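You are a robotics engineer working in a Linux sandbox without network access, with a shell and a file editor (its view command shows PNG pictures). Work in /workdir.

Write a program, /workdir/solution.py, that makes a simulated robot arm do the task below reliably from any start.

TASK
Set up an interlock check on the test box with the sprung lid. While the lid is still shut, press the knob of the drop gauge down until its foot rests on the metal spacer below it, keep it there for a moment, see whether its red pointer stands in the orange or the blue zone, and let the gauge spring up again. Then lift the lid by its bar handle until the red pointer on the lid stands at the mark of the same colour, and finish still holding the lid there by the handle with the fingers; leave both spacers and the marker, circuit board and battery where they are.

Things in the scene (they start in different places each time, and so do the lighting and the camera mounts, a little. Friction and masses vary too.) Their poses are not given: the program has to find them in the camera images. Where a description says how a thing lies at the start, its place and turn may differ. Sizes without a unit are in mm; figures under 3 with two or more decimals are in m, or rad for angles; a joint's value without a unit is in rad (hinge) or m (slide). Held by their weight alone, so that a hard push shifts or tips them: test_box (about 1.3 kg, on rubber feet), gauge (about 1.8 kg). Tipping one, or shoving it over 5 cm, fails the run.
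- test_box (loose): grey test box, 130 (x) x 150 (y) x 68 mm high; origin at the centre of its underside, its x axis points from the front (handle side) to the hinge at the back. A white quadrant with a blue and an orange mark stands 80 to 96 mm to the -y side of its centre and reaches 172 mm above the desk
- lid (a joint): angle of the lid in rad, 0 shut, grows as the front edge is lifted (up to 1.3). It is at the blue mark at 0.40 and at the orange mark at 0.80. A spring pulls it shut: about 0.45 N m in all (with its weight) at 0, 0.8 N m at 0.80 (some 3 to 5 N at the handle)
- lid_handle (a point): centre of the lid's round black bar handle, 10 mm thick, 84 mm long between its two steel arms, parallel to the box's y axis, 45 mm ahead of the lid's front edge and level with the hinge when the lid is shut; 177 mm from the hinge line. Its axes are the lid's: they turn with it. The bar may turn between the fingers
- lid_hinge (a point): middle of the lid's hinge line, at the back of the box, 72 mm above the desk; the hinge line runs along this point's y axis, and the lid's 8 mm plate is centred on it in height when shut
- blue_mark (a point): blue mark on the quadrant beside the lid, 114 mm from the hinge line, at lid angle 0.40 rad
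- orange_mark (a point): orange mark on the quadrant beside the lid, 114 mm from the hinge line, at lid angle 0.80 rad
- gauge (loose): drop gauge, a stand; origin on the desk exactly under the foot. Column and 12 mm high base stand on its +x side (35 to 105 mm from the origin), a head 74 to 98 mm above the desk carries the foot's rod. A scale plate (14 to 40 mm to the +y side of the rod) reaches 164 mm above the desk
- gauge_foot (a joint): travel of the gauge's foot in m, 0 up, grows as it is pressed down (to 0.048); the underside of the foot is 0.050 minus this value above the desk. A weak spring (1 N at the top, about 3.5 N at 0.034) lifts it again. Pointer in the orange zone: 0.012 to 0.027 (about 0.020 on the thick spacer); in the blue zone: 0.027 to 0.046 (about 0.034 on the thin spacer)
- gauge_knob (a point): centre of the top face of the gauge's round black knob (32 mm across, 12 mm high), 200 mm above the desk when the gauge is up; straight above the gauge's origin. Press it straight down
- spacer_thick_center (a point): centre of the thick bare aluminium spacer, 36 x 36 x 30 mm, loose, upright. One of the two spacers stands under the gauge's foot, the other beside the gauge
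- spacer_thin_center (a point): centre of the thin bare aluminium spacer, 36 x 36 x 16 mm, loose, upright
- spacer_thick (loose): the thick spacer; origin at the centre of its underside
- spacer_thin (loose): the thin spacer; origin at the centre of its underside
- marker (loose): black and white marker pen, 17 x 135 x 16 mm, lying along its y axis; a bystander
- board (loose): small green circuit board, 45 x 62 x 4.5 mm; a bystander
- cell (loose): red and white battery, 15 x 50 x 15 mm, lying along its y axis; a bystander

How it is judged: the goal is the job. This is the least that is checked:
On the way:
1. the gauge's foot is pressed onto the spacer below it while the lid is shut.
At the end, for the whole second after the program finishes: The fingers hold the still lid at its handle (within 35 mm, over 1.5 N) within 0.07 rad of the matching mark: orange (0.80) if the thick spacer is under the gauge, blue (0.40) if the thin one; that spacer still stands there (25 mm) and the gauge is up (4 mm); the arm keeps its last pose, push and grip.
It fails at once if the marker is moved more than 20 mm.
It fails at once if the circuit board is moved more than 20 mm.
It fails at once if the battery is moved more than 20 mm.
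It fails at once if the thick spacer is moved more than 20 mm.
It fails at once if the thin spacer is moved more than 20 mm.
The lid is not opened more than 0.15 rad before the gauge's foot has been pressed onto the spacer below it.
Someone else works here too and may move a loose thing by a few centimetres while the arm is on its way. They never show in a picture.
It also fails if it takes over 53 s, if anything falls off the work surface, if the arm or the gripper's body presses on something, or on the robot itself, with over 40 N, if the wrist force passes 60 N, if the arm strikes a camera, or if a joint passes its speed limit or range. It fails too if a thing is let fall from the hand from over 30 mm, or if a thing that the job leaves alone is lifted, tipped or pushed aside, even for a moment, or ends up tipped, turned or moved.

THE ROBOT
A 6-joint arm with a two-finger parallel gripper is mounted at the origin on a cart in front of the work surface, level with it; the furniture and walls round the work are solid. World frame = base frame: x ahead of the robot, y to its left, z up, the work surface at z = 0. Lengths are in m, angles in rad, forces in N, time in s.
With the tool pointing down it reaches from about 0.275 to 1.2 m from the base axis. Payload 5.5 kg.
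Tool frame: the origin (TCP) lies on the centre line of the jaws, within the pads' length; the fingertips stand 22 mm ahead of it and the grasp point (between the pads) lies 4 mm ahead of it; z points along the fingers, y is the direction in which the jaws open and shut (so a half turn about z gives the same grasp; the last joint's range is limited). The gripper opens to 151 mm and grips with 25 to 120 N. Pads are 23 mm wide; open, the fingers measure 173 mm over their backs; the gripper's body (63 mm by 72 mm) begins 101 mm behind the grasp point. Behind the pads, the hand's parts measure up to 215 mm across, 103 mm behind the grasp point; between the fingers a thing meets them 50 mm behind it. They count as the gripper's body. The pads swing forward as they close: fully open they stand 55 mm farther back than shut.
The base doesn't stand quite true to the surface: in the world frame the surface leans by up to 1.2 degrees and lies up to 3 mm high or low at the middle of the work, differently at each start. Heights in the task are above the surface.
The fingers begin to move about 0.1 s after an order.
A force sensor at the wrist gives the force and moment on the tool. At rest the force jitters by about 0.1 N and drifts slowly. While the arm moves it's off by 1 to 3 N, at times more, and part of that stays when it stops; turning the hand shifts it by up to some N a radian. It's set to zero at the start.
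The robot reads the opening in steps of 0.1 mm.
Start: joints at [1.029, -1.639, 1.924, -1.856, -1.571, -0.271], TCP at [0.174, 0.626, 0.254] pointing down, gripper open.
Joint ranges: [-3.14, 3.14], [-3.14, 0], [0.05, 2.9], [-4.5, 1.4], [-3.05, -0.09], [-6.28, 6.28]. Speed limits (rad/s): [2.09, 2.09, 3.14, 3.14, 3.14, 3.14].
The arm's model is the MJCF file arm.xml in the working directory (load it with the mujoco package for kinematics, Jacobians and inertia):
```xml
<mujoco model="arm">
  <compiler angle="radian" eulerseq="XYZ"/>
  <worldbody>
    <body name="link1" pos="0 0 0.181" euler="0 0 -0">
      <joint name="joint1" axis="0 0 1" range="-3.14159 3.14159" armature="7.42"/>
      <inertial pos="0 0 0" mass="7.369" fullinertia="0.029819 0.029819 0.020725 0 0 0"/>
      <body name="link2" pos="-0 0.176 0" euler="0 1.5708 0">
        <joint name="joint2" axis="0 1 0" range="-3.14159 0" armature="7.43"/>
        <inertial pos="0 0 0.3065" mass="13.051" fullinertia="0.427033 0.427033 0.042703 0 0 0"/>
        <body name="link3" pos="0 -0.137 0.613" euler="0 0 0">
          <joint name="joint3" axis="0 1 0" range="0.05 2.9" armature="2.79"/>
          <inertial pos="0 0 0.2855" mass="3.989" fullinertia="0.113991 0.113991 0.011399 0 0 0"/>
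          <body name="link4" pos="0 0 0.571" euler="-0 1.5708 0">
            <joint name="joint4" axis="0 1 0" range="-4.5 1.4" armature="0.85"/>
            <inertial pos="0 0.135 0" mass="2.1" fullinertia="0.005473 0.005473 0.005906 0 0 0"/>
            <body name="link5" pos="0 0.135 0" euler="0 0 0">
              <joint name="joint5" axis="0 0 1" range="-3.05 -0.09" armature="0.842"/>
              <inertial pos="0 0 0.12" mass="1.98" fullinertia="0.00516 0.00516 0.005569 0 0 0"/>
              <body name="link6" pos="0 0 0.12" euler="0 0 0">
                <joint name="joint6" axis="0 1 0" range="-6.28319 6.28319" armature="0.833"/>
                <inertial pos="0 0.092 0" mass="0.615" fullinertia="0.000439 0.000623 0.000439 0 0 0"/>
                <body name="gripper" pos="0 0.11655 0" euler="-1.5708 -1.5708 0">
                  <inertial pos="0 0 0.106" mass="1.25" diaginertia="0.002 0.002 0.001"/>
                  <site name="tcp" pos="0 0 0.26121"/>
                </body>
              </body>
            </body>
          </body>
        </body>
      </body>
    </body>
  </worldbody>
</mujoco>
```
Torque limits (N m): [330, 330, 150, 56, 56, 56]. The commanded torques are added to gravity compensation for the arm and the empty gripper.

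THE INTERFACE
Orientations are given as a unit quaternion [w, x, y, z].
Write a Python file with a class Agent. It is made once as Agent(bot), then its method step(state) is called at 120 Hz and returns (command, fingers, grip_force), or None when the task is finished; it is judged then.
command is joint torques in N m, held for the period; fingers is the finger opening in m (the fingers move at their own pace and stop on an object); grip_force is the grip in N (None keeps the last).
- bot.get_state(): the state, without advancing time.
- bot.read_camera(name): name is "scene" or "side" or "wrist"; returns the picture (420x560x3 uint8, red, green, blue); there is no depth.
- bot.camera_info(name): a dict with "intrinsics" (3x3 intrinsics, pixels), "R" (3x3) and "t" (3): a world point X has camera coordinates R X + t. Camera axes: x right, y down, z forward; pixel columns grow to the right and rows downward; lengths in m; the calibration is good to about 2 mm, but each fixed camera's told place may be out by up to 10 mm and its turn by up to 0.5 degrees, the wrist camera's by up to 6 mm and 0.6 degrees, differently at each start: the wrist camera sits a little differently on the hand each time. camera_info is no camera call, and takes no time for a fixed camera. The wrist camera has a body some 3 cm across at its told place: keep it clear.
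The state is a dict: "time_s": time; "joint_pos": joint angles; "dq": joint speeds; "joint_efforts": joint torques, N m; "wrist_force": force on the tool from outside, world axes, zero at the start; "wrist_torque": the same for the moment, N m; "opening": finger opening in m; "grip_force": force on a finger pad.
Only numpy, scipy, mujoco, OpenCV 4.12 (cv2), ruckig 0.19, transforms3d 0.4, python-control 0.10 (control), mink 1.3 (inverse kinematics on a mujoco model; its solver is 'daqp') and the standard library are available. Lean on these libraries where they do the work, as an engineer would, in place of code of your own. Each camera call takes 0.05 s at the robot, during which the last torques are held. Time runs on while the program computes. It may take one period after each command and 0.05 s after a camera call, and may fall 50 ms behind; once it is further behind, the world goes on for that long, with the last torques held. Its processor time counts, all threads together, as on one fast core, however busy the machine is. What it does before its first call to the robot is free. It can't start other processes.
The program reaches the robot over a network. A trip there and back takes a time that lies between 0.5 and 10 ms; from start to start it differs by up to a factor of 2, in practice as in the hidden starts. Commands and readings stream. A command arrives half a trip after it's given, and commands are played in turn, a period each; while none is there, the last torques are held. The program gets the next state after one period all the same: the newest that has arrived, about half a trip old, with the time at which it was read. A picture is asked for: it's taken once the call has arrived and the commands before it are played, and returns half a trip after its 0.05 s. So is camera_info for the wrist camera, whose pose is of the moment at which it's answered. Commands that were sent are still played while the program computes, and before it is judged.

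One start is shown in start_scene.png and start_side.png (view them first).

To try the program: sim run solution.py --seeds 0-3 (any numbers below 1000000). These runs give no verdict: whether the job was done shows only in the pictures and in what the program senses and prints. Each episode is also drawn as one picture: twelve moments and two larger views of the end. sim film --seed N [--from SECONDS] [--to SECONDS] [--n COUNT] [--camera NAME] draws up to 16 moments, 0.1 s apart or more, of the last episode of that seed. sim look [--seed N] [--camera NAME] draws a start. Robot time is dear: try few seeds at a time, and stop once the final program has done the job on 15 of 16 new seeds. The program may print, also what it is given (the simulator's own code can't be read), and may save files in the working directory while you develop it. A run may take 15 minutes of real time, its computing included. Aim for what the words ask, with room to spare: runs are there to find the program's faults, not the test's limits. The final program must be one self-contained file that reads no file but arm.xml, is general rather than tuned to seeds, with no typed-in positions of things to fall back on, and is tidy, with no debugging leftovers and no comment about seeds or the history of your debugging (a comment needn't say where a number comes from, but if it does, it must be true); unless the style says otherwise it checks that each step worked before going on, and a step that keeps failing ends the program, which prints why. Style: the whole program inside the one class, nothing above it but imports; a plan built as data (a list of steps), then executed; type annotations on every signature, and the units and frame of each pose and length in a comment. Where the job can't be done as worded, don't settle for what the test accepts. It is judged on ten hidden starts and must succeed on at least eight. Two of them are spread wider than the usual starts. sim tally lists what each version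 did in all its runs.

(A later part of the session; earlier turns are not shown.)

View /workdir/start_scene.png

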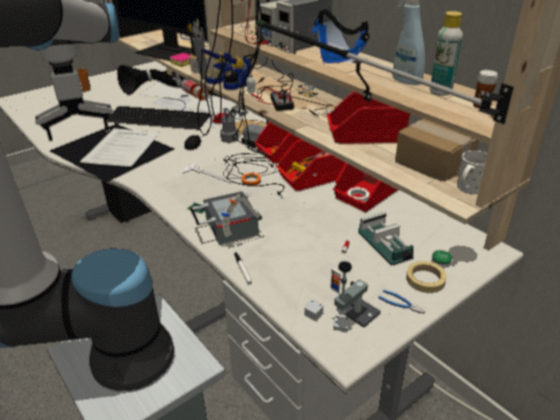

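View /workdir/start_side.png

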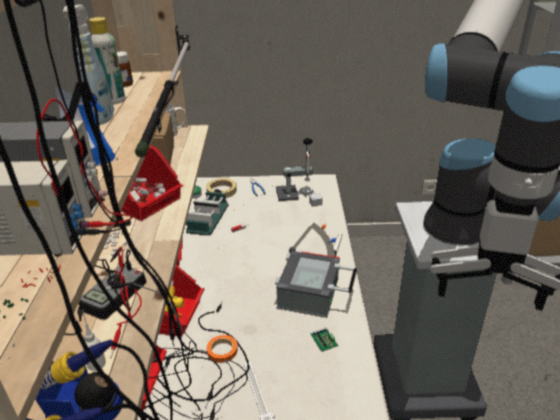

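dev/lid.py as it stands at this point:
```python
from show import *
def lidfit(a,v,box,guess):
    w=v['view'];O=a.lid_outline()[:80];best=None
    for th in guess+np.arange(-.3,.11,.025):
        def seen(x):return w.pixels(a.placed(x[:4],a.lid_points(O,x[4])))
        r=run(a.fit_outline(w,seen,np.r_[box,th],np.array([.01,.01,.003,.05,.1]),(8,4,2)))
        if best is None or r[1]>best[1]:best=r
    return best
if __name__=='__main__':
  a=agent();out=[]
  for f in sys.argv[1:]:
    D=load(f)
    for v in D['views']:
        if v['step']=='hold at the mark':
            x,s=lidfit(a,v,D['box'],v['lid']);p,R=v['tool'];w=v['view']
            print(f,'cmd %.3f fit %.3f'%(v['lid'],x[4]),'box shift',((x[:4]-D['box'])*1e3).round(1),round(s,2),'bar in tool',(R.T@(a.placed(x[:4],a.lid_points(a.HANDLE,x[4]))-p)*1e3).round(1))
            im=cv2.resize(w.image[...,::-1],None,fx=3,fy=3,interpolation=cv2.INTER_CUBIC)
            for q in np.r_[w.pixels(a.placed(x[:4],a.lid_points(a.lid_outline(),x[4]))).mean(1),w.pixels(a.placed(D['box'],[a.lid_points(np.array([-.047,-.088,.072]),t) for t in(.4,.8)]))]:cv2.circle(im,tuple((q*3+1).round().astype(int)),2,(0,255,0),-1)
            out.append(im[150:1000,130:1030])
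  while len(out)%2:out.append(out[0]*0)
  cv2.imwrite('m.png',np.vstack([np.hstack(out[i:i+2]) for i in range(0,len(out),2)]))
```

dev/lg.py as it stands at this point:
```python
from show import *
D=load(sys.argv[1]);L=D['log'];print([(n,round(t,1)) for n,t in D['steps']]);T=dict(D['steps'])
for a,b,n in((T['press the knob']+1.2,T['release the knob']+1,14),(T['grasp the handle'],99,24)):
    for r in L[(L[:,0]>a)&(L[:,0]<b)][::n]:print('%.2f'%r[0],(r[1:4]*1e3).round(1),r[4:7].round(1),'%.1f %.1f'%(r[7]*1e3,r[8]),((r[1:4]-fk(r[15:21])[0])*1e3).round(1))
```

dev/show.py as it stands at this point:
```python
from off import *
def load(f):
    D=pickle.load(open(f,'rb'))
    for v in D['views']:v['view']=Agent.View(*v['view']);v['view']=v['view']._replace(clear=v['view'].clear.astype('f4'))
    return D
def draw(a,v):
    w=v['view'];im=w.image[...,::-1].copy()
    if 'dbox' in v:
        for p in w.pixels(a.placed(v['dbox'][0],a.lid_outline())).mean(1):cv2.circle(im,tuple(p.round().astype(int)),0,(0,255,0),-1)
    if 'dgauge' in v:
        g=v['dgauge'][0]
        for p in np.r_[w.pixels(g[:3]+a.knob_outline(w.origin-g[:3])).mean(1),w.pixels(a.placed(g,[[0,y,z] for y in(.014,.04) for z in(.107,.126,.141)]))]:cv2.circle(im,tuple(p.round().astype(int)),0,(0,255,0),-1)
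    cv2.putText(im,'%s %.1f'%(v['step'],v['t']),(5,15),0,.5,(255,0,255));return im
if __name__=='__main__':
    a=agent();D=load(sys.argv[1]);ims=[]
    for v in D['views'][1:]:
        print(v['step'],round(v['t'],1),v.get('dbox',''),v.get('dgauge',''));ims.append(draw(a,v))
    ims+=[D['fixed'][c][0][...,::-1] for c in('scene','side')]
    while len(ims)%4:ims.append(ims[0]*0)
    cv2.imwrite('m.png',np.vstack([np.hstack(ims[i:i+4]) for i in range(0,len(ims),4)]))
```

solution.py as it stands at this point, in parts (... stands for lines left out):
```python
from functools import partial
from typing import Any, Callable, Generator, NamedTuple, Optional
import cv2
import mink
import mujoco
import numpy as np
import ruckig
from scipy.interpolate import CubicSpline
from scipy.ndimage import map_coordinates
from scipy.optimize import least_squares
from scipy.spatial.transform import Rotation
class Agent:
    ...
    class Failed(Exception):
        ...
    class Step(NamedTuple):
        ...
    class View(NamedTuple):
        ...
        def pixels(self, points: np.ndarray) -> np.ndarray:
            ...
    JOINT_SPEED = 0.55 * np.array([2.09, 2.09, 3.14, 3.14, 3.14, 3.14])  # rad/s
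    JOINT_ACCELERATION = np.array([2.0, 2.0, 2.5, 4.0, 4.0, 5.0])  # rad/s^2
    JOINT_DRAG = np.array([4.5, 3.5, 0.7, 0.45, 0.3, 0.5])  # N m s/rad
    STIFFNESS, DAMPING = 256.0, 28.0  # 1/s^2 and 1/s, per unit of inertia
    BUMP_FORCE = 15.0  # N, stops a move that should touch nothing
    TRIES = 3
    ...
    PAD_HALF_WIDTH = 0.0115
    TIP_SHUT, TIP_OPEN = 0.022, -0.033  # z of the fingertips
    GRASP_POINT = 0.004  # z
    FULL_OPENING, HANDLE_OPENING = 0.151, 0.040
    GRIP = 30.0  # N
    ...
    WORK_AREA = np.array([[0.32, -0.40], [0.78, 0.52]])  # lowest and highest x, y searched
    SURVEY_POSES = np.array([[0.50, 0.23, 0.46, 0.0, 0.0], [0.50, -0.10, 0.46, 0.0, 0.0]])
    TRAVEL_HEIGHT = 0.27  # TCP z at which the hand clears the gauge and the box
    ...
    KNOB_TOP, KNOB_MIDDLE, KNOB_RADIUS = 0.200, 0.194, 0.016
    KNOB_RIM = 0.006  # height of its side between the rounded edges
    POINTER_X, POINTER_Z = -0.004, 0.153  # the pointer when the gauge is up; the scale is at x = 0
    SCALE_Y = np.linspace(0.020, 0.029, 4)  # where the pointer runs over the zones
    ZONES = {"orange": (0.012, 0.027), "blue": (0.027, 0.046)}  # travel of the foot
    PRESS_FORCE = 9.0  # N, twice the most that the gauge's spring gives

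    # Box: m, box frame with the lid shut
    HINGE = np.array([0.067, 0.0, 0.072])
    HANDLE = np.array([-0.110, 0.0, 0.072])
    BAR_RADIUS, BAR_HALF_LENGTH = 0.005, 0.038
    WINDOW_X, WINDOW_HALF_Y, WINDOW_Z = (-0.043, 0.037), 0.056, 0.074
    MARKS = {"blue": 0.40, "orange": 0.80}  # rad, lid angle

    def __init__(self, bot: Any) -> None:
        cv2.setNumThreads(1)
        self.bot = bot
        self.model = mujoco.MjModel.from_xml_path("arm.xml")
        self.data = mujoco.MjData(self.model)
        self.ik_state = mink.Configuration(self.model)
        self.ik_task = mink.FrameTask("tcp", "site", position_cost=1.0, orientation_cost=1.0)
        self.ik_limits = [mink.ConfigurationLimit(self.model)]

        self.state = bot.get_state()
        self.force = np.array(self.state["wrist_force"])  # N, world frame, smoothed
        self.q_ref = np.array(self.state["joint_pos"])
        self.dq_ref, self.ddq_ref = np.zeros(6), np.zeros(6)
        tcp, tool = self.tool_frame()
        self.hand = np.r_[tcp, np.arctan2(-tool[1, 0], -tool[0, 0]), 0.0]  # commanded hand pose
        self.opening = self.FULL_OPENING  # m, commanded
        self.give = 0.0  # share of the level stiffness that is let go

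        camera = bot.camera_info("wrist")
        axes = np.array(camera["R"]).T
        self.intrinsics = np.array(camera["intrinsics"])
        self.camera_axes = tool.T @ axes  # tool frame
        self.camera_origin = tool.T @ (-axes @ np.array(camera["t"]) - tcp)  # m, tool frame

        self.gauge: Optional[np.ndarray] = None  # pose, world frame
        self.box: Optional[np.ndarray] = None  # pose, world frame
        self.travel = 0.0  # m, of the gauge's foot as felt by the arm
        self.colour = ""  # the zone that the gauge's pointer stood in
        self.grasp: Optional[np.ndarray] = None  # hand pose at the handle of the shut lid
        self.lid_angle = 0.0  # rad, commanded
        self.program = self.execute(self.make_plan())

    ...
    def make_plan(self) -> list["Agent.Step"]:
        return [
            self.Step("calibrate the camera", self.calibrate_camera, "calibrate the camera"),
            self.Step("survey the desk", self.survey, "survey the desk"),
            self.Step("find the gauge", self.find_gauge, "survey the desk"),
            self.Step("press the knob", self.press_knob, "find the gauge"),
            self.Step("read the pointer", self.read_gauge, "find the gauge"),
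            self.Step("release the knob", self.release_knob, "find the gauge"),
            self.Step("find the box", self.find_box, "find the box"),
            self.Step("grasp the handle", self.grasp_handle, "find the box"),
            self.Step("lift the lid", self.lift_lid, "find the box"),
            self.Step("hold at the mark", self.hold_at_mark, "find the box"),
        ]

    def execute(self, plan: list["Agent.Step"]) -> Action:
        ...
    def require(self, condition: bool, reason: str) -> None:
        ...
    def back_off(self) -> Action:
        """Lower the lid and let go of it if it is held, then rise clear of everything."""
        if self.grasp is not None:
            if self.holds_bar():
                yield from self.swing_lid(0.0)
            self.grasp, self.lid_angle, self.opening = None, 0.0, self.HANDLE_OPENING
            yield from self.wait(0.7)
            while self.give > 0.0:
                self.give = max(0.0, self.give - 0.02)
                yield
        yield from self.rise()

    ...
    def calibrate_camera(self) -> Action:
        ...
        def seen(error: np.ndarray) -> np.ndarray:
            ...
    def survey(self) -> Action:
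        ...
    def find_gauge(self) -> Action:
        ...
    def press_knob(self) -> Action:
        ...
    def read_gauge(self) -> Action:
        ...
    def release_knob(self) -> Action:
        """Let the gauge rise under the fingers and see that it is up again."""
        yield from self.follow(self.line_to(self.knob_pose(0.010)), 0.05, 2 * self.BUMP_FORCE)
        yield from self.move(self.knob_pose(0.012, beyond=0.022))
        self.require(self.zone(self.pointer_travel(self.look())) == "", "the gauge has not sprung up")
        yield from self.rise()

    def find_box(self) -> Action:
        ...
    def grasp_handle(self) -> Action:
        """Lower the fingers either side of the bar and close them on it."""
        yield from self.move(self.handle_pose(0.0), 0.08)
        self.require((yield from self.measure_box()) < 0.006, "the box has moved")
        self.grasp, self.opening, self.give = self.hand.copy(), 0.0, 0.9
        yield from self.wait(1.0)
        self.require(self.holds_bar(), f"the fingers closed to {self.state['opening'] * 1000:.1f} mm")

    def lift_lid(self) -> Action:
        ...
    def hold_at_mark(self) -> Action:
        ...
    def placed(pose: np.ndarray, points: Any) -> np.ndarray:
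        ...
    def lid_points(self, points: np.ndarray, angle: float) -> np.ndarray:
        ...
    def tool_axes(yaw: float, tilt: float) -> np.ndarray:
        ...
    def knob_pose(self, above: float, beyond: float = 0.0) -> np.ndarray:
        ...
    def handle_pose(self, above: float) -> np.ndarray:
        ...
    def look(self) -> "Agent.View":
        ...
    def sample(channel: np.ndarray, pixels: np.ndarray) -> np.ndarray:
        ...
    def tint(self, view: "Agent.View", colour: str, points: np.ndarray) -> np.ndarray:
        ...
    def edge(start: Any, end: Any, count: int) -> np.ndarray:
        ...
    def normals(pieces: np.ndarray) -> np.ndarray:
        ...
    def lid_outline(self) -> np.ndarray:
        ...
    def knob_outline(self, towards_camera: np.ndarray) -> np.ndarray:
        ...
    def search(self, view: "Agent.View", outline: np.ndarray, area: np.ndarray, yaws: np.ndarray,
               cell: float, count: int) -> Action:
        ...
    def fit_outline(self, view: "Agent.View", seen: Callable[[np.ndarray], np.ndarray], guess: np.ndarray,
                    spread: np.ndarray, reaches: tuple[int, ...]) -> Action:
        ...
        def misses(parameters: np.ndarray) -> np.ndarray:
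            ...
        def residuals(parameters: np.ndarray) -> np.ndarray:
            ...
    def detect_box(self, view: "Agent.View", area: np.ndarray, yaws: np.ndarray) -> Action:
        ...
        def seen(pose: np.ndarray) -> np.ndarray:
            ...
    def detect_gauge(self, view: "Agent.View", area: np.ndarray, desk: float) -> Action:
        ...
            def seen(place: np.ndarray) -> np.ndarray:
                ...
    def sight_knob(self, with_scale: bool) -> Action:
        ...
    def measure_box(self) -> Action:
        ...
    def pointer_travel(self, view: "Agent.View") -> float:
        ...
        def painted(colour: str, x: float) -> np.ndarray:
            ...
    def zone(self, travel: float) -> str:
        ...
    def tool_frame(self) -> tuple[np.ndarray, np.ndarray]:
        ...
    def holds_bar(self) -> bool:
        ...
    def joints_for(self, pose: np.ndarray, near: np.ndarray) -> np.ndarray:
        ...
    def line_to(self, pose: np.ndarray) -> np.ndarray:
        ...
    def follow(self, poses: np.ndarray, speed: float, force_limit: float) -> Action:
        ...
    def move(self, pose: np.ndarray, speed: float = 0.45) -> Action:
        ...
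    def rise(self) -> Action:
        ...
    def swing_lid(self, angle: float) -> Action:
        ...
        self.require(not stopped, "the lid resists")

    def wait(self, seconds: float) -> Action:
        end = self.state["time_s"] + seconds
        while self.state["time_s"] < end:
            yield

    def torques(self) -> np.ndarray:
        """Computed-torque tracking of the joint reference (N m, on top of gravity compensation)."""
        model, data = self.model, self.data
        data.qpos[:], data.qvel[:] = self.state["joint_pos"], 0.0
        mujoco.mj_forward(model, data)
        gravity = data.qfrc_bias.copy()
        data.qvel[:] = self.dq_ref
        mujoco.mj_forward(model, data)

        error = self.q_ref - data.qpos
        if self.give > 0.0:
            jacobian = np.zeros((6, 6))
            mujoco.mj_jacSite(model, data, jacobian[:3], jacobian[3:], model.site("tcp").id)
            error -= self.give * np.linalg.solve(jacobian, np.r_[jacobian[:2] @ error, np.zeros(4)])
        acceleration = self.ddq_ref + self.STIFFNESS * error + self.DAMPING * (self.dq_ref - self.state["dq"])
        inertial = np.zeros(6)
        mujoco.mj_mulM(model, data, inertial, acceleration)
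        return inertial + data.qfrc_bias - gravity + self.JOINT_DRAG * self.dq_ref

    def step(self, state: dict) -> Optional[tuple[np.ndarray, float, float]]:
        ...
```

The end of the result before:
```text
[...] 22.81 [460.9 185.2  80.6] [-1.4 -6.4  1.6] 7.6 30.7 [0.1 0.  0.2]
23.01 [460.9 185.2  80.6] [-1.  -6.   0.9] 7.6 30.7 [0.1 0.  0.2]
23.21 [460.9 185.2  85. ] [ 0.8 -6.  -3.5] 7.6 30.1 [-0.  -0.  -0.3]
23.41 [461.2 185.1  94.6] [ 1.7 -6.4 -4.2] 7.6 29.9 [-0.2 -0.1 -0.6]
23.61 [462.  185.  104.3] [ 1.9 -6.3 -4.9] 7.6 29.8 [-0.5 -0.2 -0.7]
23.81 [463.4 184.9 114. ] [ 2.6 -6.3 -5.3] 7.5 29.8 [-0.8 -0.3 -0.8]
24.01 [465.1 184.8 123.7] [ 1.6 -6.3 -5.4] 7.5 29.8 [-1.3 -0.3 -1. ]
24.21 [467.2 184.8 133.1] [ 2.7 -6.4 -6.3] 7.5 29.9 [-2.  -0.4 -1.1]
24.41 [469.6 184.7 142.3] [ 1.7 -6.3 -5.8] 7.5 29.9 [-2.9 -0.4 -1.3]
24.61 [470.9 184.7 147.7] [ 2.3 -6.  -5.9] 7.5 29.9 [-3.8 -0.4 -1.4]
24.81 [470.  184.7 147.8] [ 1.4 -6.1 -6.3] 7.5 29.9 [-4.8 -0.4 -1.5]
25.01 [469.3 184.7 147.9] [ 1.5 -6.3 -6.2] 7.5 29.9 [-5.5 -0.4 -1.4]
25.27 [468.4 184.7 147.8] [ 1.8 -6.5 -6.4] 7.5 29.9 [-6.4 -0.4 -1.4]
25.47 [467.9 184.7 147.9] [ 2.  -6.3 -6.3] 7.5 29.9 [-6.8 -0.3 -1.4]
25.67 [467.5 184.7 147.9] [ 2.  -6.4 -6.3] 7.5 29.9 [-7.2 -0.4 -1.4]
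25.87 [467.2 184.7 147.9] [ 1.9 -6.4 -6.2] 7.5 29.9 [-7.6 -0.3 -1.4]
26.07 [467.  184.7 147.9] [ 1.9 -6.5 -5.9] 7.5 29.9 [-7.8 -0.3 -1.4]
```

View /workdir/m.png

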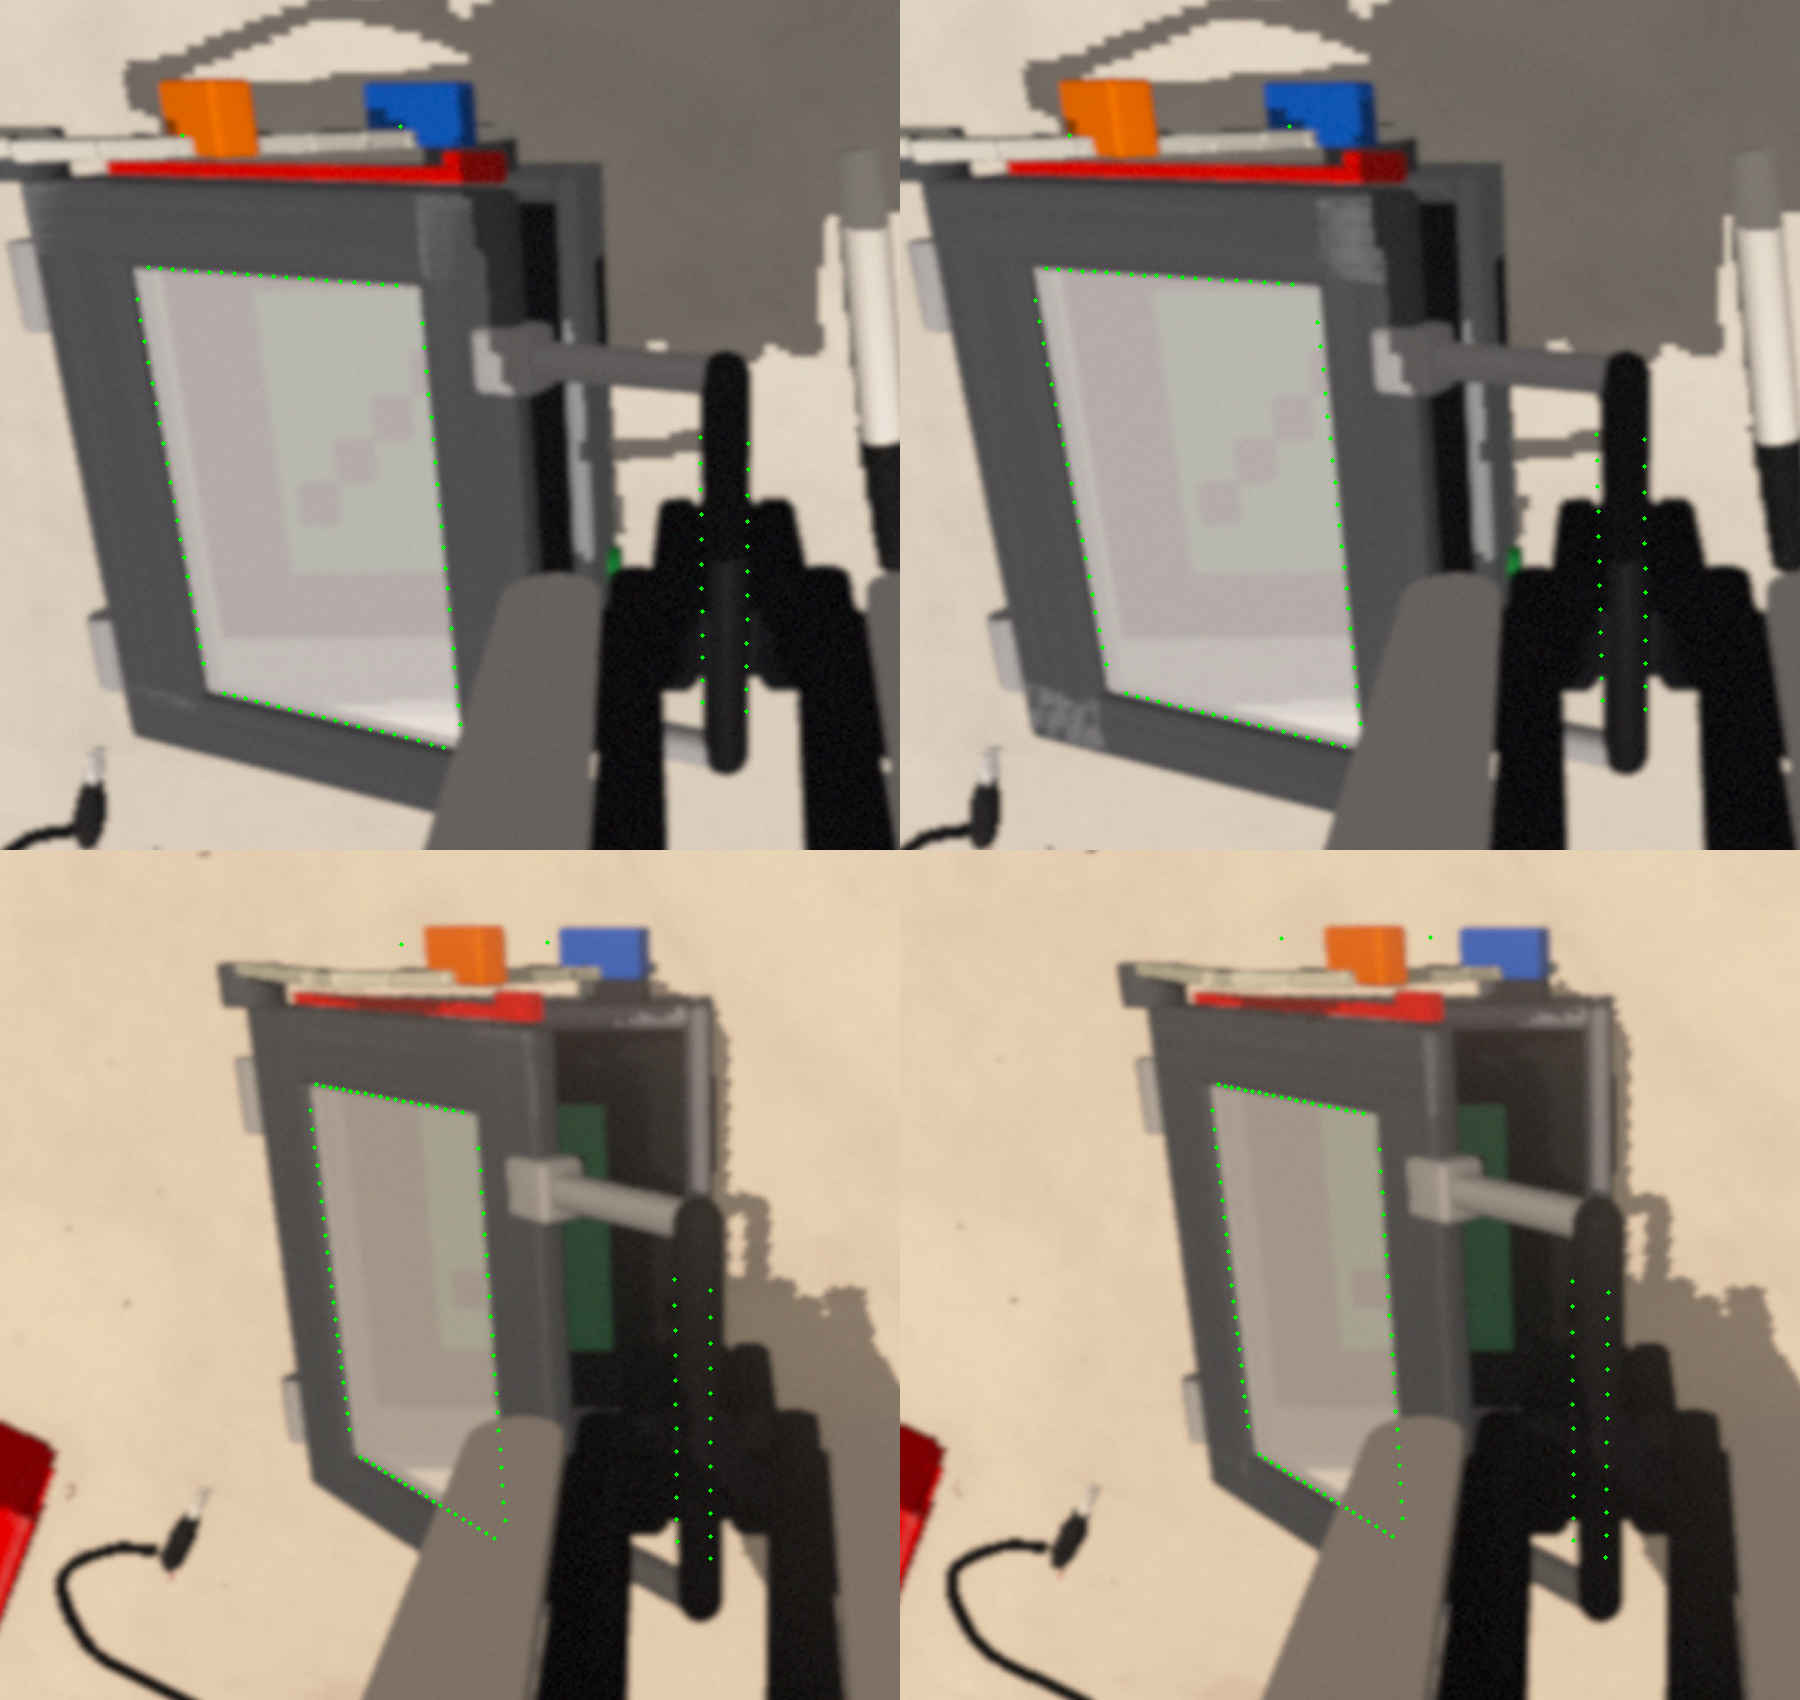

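```bash
cd /workdir; cat > dev/ed.py <<'E'
s=open('/workdir/solution.py').read()
def rep(a,b):
    global s
    assert a in s,a
    s=s.replace(a,b)
def between(a,b,new):
    global s
    i=s.index(a);j=s.index(b,i);s=s[:i]+new+s[j:]
def save():open('/workdir/solution.py','w').write(s)
E
python - <<'E'
import sys;sys.path.insert(0,'dev')
from ed import *
rep("        self.give = 0.0  # share of the level stiffness that is let go\n","")
between("            while self.give","        yield from self.rise()","")
rep("self.grasp, self.opening, self.give = self.hand.copy(), 0.0, 0.9\n        yield from self.wait(1.0)","self.grasp, self.opening = self.hand.copy(), 0.0\n        yield from self.wait(0.7)")
between("        error = self.q_ref - data.qpos","    def step(",'''        acceleration = (self.ddq_ref + self.STIFFNESS * (self.q_ref - data.qpos)
                        + self.DAMPING * (self.dq_ref - self.state["dq"]))
        inertial, jacobian = np.zeros(6), np.zeros((3, 6))
        mujoco.mj_mulM(model, data, inertial, acceleration)
        mujoco.mj_jacSite(model, data, jacobian, None, model.site("tcp").id)
        lift = self.lid_load(data.site("tcp").xpos[2])
        return inertial + data.qfrc_bias - gravity + self.JOINT_DRAG * self.dq_ref + jacobian[2] * lift

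''')
rep('''    def torques(''','''    def lid_load(self, height: float) -> float:
        """The upward force (N) that carries the held lid with the TCP at a height (m, world frame)."""
        if self.grasp is None:
            return 0.0
        lever = self.HINGE[0] - self.HANDLE[0]
        angle = np.arcsin(np.clip((height - self.grasp[2]) / lever, 0.0, 0.8))
        return np.interp(angle, *self.LID_TORQUE) / (lever * np.cos(angle))

    def torques(''')
rep('''  # rad, lid angle
''','''  # rad, lid angle
    LID_TORQUE = ((0.0, 0.03, 0.80), (0.0, 0.45, 0.80))  # lid angles in rad, and what holds them in N m
''')
save()
E
cat solution.py dev/wrap.txt > dev/rec.py; cat >> dev/rec.py <<'E'
    def lift_lid(s):
        s.cur='hold at the mark'
        for a in(.2,.4,.6,.8):
            yield from s.swing_lid(a); yield from s.wait(.3); s.look()
        yield from s.wait(3)
E
sim run dev/rec.py --seeds 2; f=$(ls data/r_*|tail -1); python dev/lid.py $f; python dev/lg.py $f | tail -52|awk 'NR%2'
```

View /workdir/m.png

```text
seed 2: ran (36.15 s, 0.21 s of it while the program computed)
  peaks (forces smoothed over 0.04 s; joint_speed as a share of its limit): {'wrist_N': 11.41, 'joint_speed': 0.55}; upsets: ['test_box was moved 19 mm at 19.8 s']
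  printed:
    Gauge reads blue: pointer seen at 34.3 mm, knob pressed by 33.8 mm
    Done: holding the lid at the blue mark
    data/r_21771528.pkl cam [ 3.8 -2.7  0.3]
seed 2 drawn, picture: /workdir/pics/film_6_2.png
1 run
data/r_21771528.pkl cmd 0.200 fit 0.206 box shift [-0.7 -0.1 -0.6  1.2] 1.0 bar in tool [-0.1 -0.   2.9]
data/r_21771528.pkl cmd 0.400 fit 0.395 box shift [-0.9 -0.3 -0.4  5. ] 0.85 bar in tool [ 0.1 -0.2  4.3]
data/r_21771528.pkl cmd 0.600 fit 0.593 box shift [-0.5 -0.7 -0.3  4.1] 0.8 bar in tool [ 0.1 -0.5  4.1]
data/r_21771528.pkl cmd 0.800 fit 0.786 box shift [ 1.2 -1.5  0.1 -1.8] 0.74 bar in tool [-0.2 -1.   4.5]
data/r_21771528.pkl cmd 0.800 fit 0.786 box shift [ 1.2 -1.5  0.  -1.2] 0.74 bar in tool [-0.2 -1.   4.6]
data/r_21771528.pkl cmd 0.800 fit 0.787 box shift [ 1.2 -1.4  0.  -1.4] 0.74 bar in tool [-0.2 -1.   4.5]
23.87 [507.5 258.7  76.6] [-3.5  1.2  4.3] 7.7 30.9 [ 0.3 -0.1  0.1]
24.27 [507.5 258.7  76.7] [-1.6  0.8  1.3] 7.7 30.7 [ 0.2 -0.1  0.3]
24.67 [507.5 258.6  85.6] [-0.7 -0.1 -4.2] 7.7 29.9 [ 0.  -0.1 -0.2]
25.07 [509.2 257.7 105.1] [-1.5  0.3 -5. ] 7.6 29.8 [-0.3 -0.3 -0.5]
25.47 [510.1 257.3 111. ] [-0.7  0.4 -5.5] 7.6 29.8 [-0.5 -0.3 -0.6]
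25.92 [510.2 257.2 111.7] [-0.2 -0.1 -6.1] 7.6 29.8 [-0.5 -0.3 -0.6]
26.32 [513.9 255.7 128.3] [-1.8  0.1 -5.8] 7.6 29.8 [-0.9 -0.4 -0.8]
26.72 [518.9 253.7 144. ] [-1.8 -0.3 -5.4] 7.6 29.9 [-1.4 -0.4 -1. ]
27.12 [519.  253.7 144.4] [-2.1 -0.3 -5.7] 7.6 29.9 [-1.4 -0.4 -1. ]
27.57 [521.6 252.7 151. ] [-2.2 -0.2 -6.2] 7.6 29.9 [-1.6 -0.4 -1.1]
27.98 [530.6 249.4 168.4] [-1.4 -0.  -6.8] 7.5 29.9 [-1.6 -0.5 -1.1]
28.38 [534.8 247.8 175.3] [-2.   0.  -6.9] 7.5 29.8 [-1.6 -0.5 -1.2]
28.82 [534.9 247.8 175.5] [-1.3 -0.6 -6.8] 7.5 30.0 [-1.6 -0.5 -1.1]
29.23 [544.3 244.4 188.4] [-1.7 -1.1 -7.6] 7.5 29.9 [-1.3 -0.6 -1.1]
29.62 [556.  240.3 201.7] [-1.1 -0.9 -8.4] 7.3 30.0 [-1.1 -0.7 -1. ]
30.02 [556.6 240.  202.4] [-1.7 -0.5 -8.9] 7.3 29.9 [-1.1 -0.6 -1. ]
30.48 [556.6 240.1 202.4] [-1.6 -0.4 -8.7] 7.3 29.9 [-1.1 -0.6 -1. ]
30.88 [556.6 240.  202.4] [-1.6 -0.1 -8.5] 7.3 30.0 [-1.2 -0.6 -1. ]
31.27 [556.6 240.1 202.4] [-1.4 -0.5 -8.5] 7.3 29.9 [-1.2 -0.6 -1. ]
31.68 [556.6 240.  202.4] [-1.5 -0.2 -8.3] 7.3 29.9 [-1.2 -0.6 -1. ]
32.08 [556.6 240.1 202.4] [-1.6 -0.2 -8.6] 7.3 30.0 [-1.2 -0.6 -1. ]
32.48 [556.6 240.1 202.4] [-1.6 -0.2 -8.5] 7.3 30.0 [-1.2 -0.6 -1. ]
32.88 [556.6 240.1 202.4] [-1.7 -0.5 -8.5] 7.3 30.0 [-1.2 -0.6 -1. ]
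33.27 [556.6 240.1 202.4] [-1.5 -0.3 -8.7] 7.3 30.0 [-1.2 -0.6 -1. ]
33.73 [556.6 240.  202.4] [-1.7 -0.3 -8.6] 7.3 30.0 [-1.2 -0.6 -1. ]
34.12 [556.6 240.  202.4] [-1.6 -0.2 -8.3] 7.3 30.0 [-1.1 -0.6 -1. ]
```

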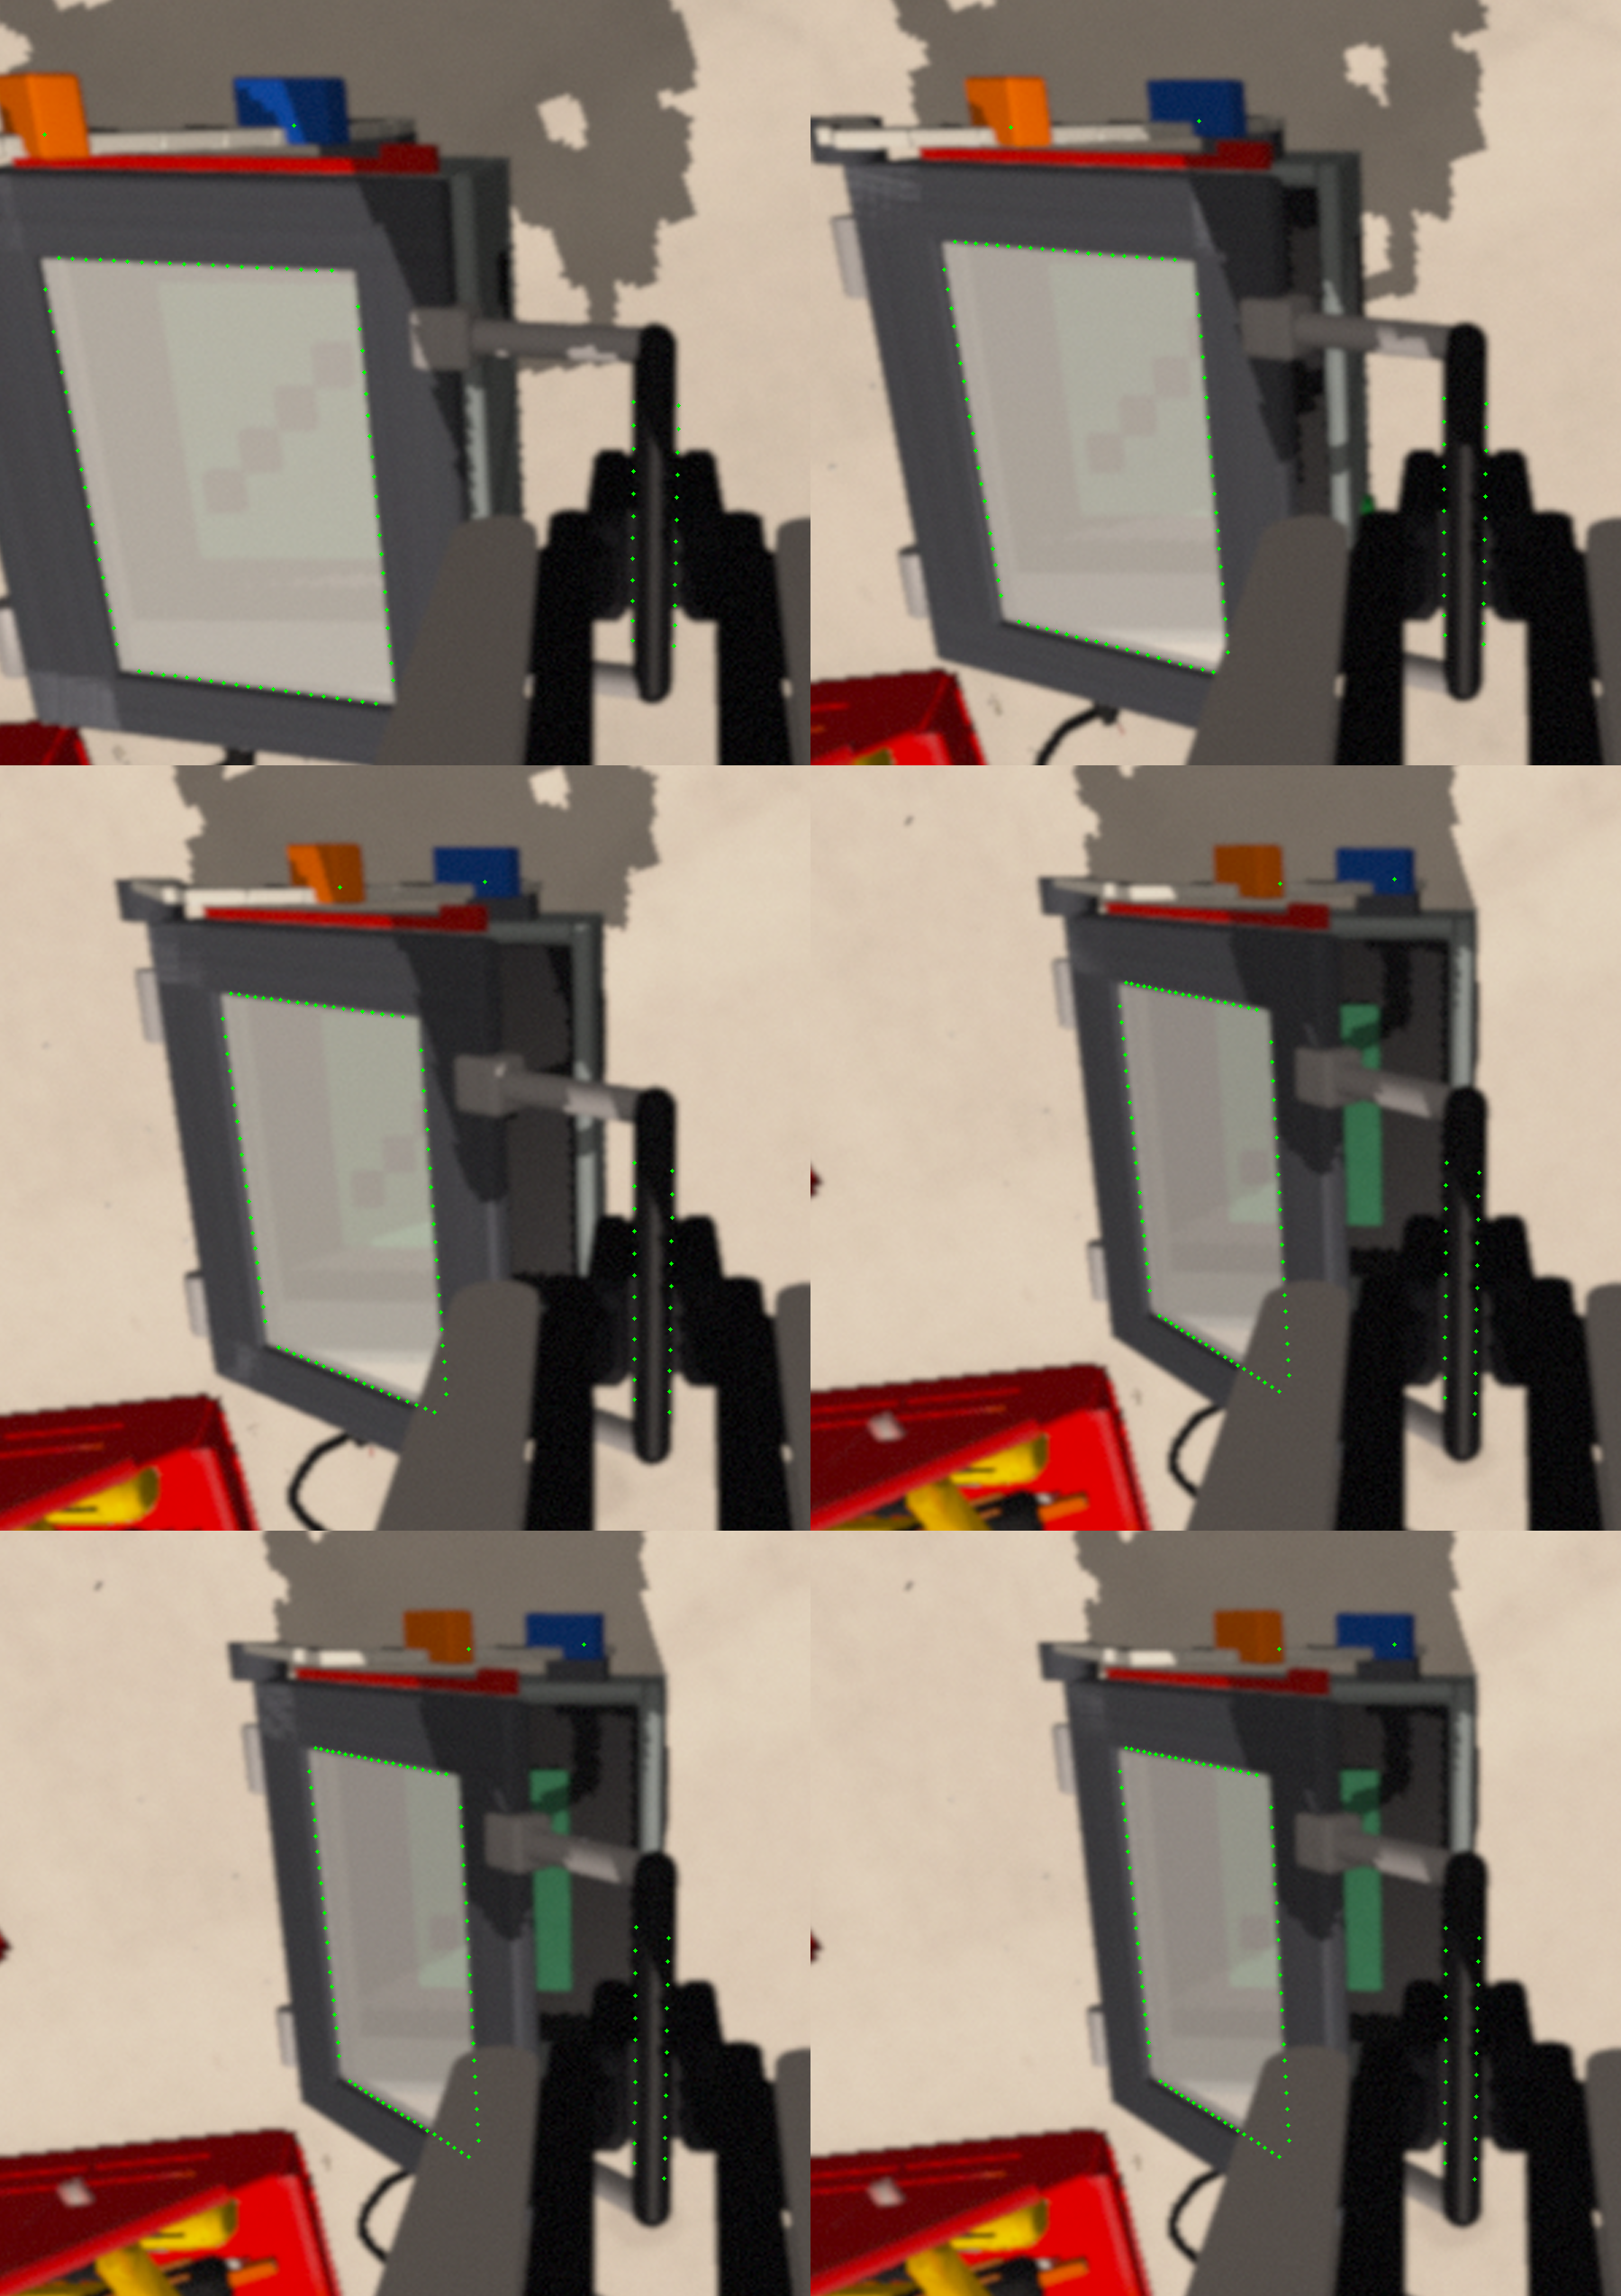

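```bash
cd /workdir; cat > dev/mk.py <<'E'
from lid import *
import itertools
a=agent()
def tintimg(w,c):
    r,g,b=[w.image[...,i].astype('f4') for i in range(3)]
    return {"red": r-g-np.abs(g-b),"orange":2*np.minimum(r-g,g-b),"blue":b-r}[c]/(r+g+b+30)
def ext(w,c,P):
    u=w.pixels(P)
    if not(30<u[0]<530 and 20<u[1]<400):return None
    t=cv2.resize(tintimg(w,c),None,fx=4,fy=4);mk=(t>.2).astype('u1');mk=cv2.morphologyEx(mk,cv2.MORPH_OPEN,np.ones((7,7)))
    n,l,st,ce=cv2.connectedComponentsWithStats(mk);k=1+np.linalg.norm(ce[1:]/4-u,axis=1).argmin()
    if np.linalg.norm(ce[k]/4-u)>30:return None
    x,y,W,H=st[k,:4];return np.array([x,x+W,y])/4-.5
def corners(g,th):
    r0,r1,b,y0=g;return a.lid_points(np.array([[.067-r,y,.072+h] for r in(r0,r1) for y in(y0,-.084) for h in(-b,b)]),th)
def pe(w,X):u=w.pixels(X);return np.array([u[:,0].min(),u[:,0].max(),u[:,1].min()])
if __name__=='__main__':
  Ds=[load(f) for f in sorted(glob.glob('data/r_*'))[:3]];obs=[];po=[]
  for D in Ds:
    for v in D['views']:
        if 'dbox' in v and v['step']!='survey the desk':
            for c,th in a.MARKS.items():
                e=ext(v['view'],c,a.placed(v['dbox'][0],a.lid_points(np.array([-.047,-.088,.072]),th)))
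                if e is not None:obs.append((v['view'],v['dbox'][0],th,e))
            e=ext(v['view'],'red',a.placed(v['dbox'][0],[-.02,-.079,.072]))
            if e is not None:po.append((v['view'],v['dbox'][0],e))
  r=least_squares(lambda g:np.concatenate([pe(w,a.placed(b,corners(g,th)))-e for w,b,th,e in obs]),[.104,.124,.004,-.096],loss='soft_l1',x_scale=.001);g=r.x;print('mark',g*1e3,np.abs(r.fun).mean())
  r=least_squares(lambda g:np.array([w.pixels(a.placed(b,[.067-g[0],-.08,.072-g[1]]))[0]-e[1] for w,b,e in po]),[.13,.004],loss='soft_l1',x_scale=.001);gp=r.x;print('ptr',gp*1e3,r.fun)
  for D in Ds:
    for v in D['views']:
        if v['step']=='hold at the mark':
            w=v['view'];x,s=lidfit(a,v,D['box'],v['lid']);E={c:ext(w,c,a.placed(x[:4],a.lid_points(np.array([-.047,-.088,.072]),th))) for c,th in a.MARKS.items()}
            def res(y):return np.concatenate([(pe(w,a.placed(x[:4],a.lid_points(corners(g,th),y[0])))-E[c])[:2] for c,th in a.MARKS.items() if E[c] is not None])
            r=least_squares(res,[0.]);print('lid cmd %.2f world %.3f pitch %.3f'%(v['lid'],x[4],r.x[0]),r.fun.round(1))
            L=D['log'];k=np.searchsorted(L[:,0],v['t']);q=L[k-20:k,9:15].mean(0);qr=L[k-1,15:21];fk(q);J=np.zeros((6,6));mujoco.mj_jacSite(m,d,J[:3],J[3:],0);t=np.zeros(6);mujoco.mj_mulM(m,d,t,256*(qr-q))
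            W=np.linalg.solve(J.T,t);a.grasp=D['grasp'];W[2]+=a.lid_load(L[k,3])*(D is Ds[2]);R=Rot.from_euler('z',-D['box'][3]);print('     hand wrench',R.apply(W[:3]).round(1),R.apply(W[3:]).round(2))
E
python dev/mk.py
cat > dev/lamp.py <<'E'
from show import *
D=load(sorted(glob.glob('data/r_*'))[1]);C={c:cam(dict(info=D['fixed'][c][1])) for c in D['fixed']}
cv2.imwrite('m.png',np.hstack([cv2.resize(D['fixed'][c][0][...,::-1],None,fx=1.7,fy=1.7) for c in C]))
E
python dev/lamp.py
```

View /workdir/m.png

```text
mark [103.7741 123.0949   3.0546 -96.2266] 1.008385878575487
ptr [129.0518   4.2127] [-0.8739 -0.1931  0.0135 -0.5543 36.3892 -0.1127  0.164   0.3485 -0.3605  0.2062 -0.38    0.0729  0.3206]
lid cmd 0.40 world 0.383 pitch -0.007 [ 0.5 -0.9  0.4 -0.2]
     hand wrench [ 57.3  20.3 -10.2] [-7.57 19.31 -0.09]
lid cmd 0.40 world 0.390 pitch -0.014 [-0.1 -1.4  0.5  0.2]
     hand wrench [ 85.9  28.2 -18.2] [-10.54  28.67  -0.06]
lid cmd 0.80 world 0.771 pitch 0.009 [-1.2  1.   0.5 -0.4]
     hand wrench [196.1  -6.4 -22.7] [ 0.57 68.01 -0.47]
lid cmd 0.80 world 0.772 pitch 0.012 [-1.2  0.7  0.8 -0.5]
     hand wrench [252.7 -11.  -32.3] [ 1.63 87.5  -0.48]
lid cmd 0.20 world 0.206 pitch 0.006 [ 0.3 -0.5 -0.2  0.3]
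     hand wrench [-1.1  0.1  5.3] [-0.   -0.28 -0.  ]
lid cmd 0.40 world 0.395 pitch 0.003 [-0.2 -0.7  0.5  0.1]
     hand wrench [0.2 0.8 5.8] [-0.02 -0.24 -0.01]
lid cmd 0.60 world 0.593 pitch 0.023 [-0.1 -0.4  0.4 -0.1]
     hand wrench [0.3 1.1 6.9] [-0.03 -0.3   0.01]
lid cmd 0.80 world 0.786 pitch 0.056 [ 0.4 -0.  -0.1 -0.1]
     hand wrench [-0.3  0.8  8.7] [ 0.04 -0.26  0.05]
lid cmd 0.80 world 0.786 pitch 0.055 [ 0.2 -0.   0.3 -0.3]
     hand wrench [-0.2  1.   8.6] [ 0.   -0.26  0.05]
lid cmd 0.80 world 0.787 pitch 0.056 [ 0.2 -0.  -0.  -0.1]
     hand wrench [-0.2  0.9  8.6] [ 0.01 -0.26  0.06]
```

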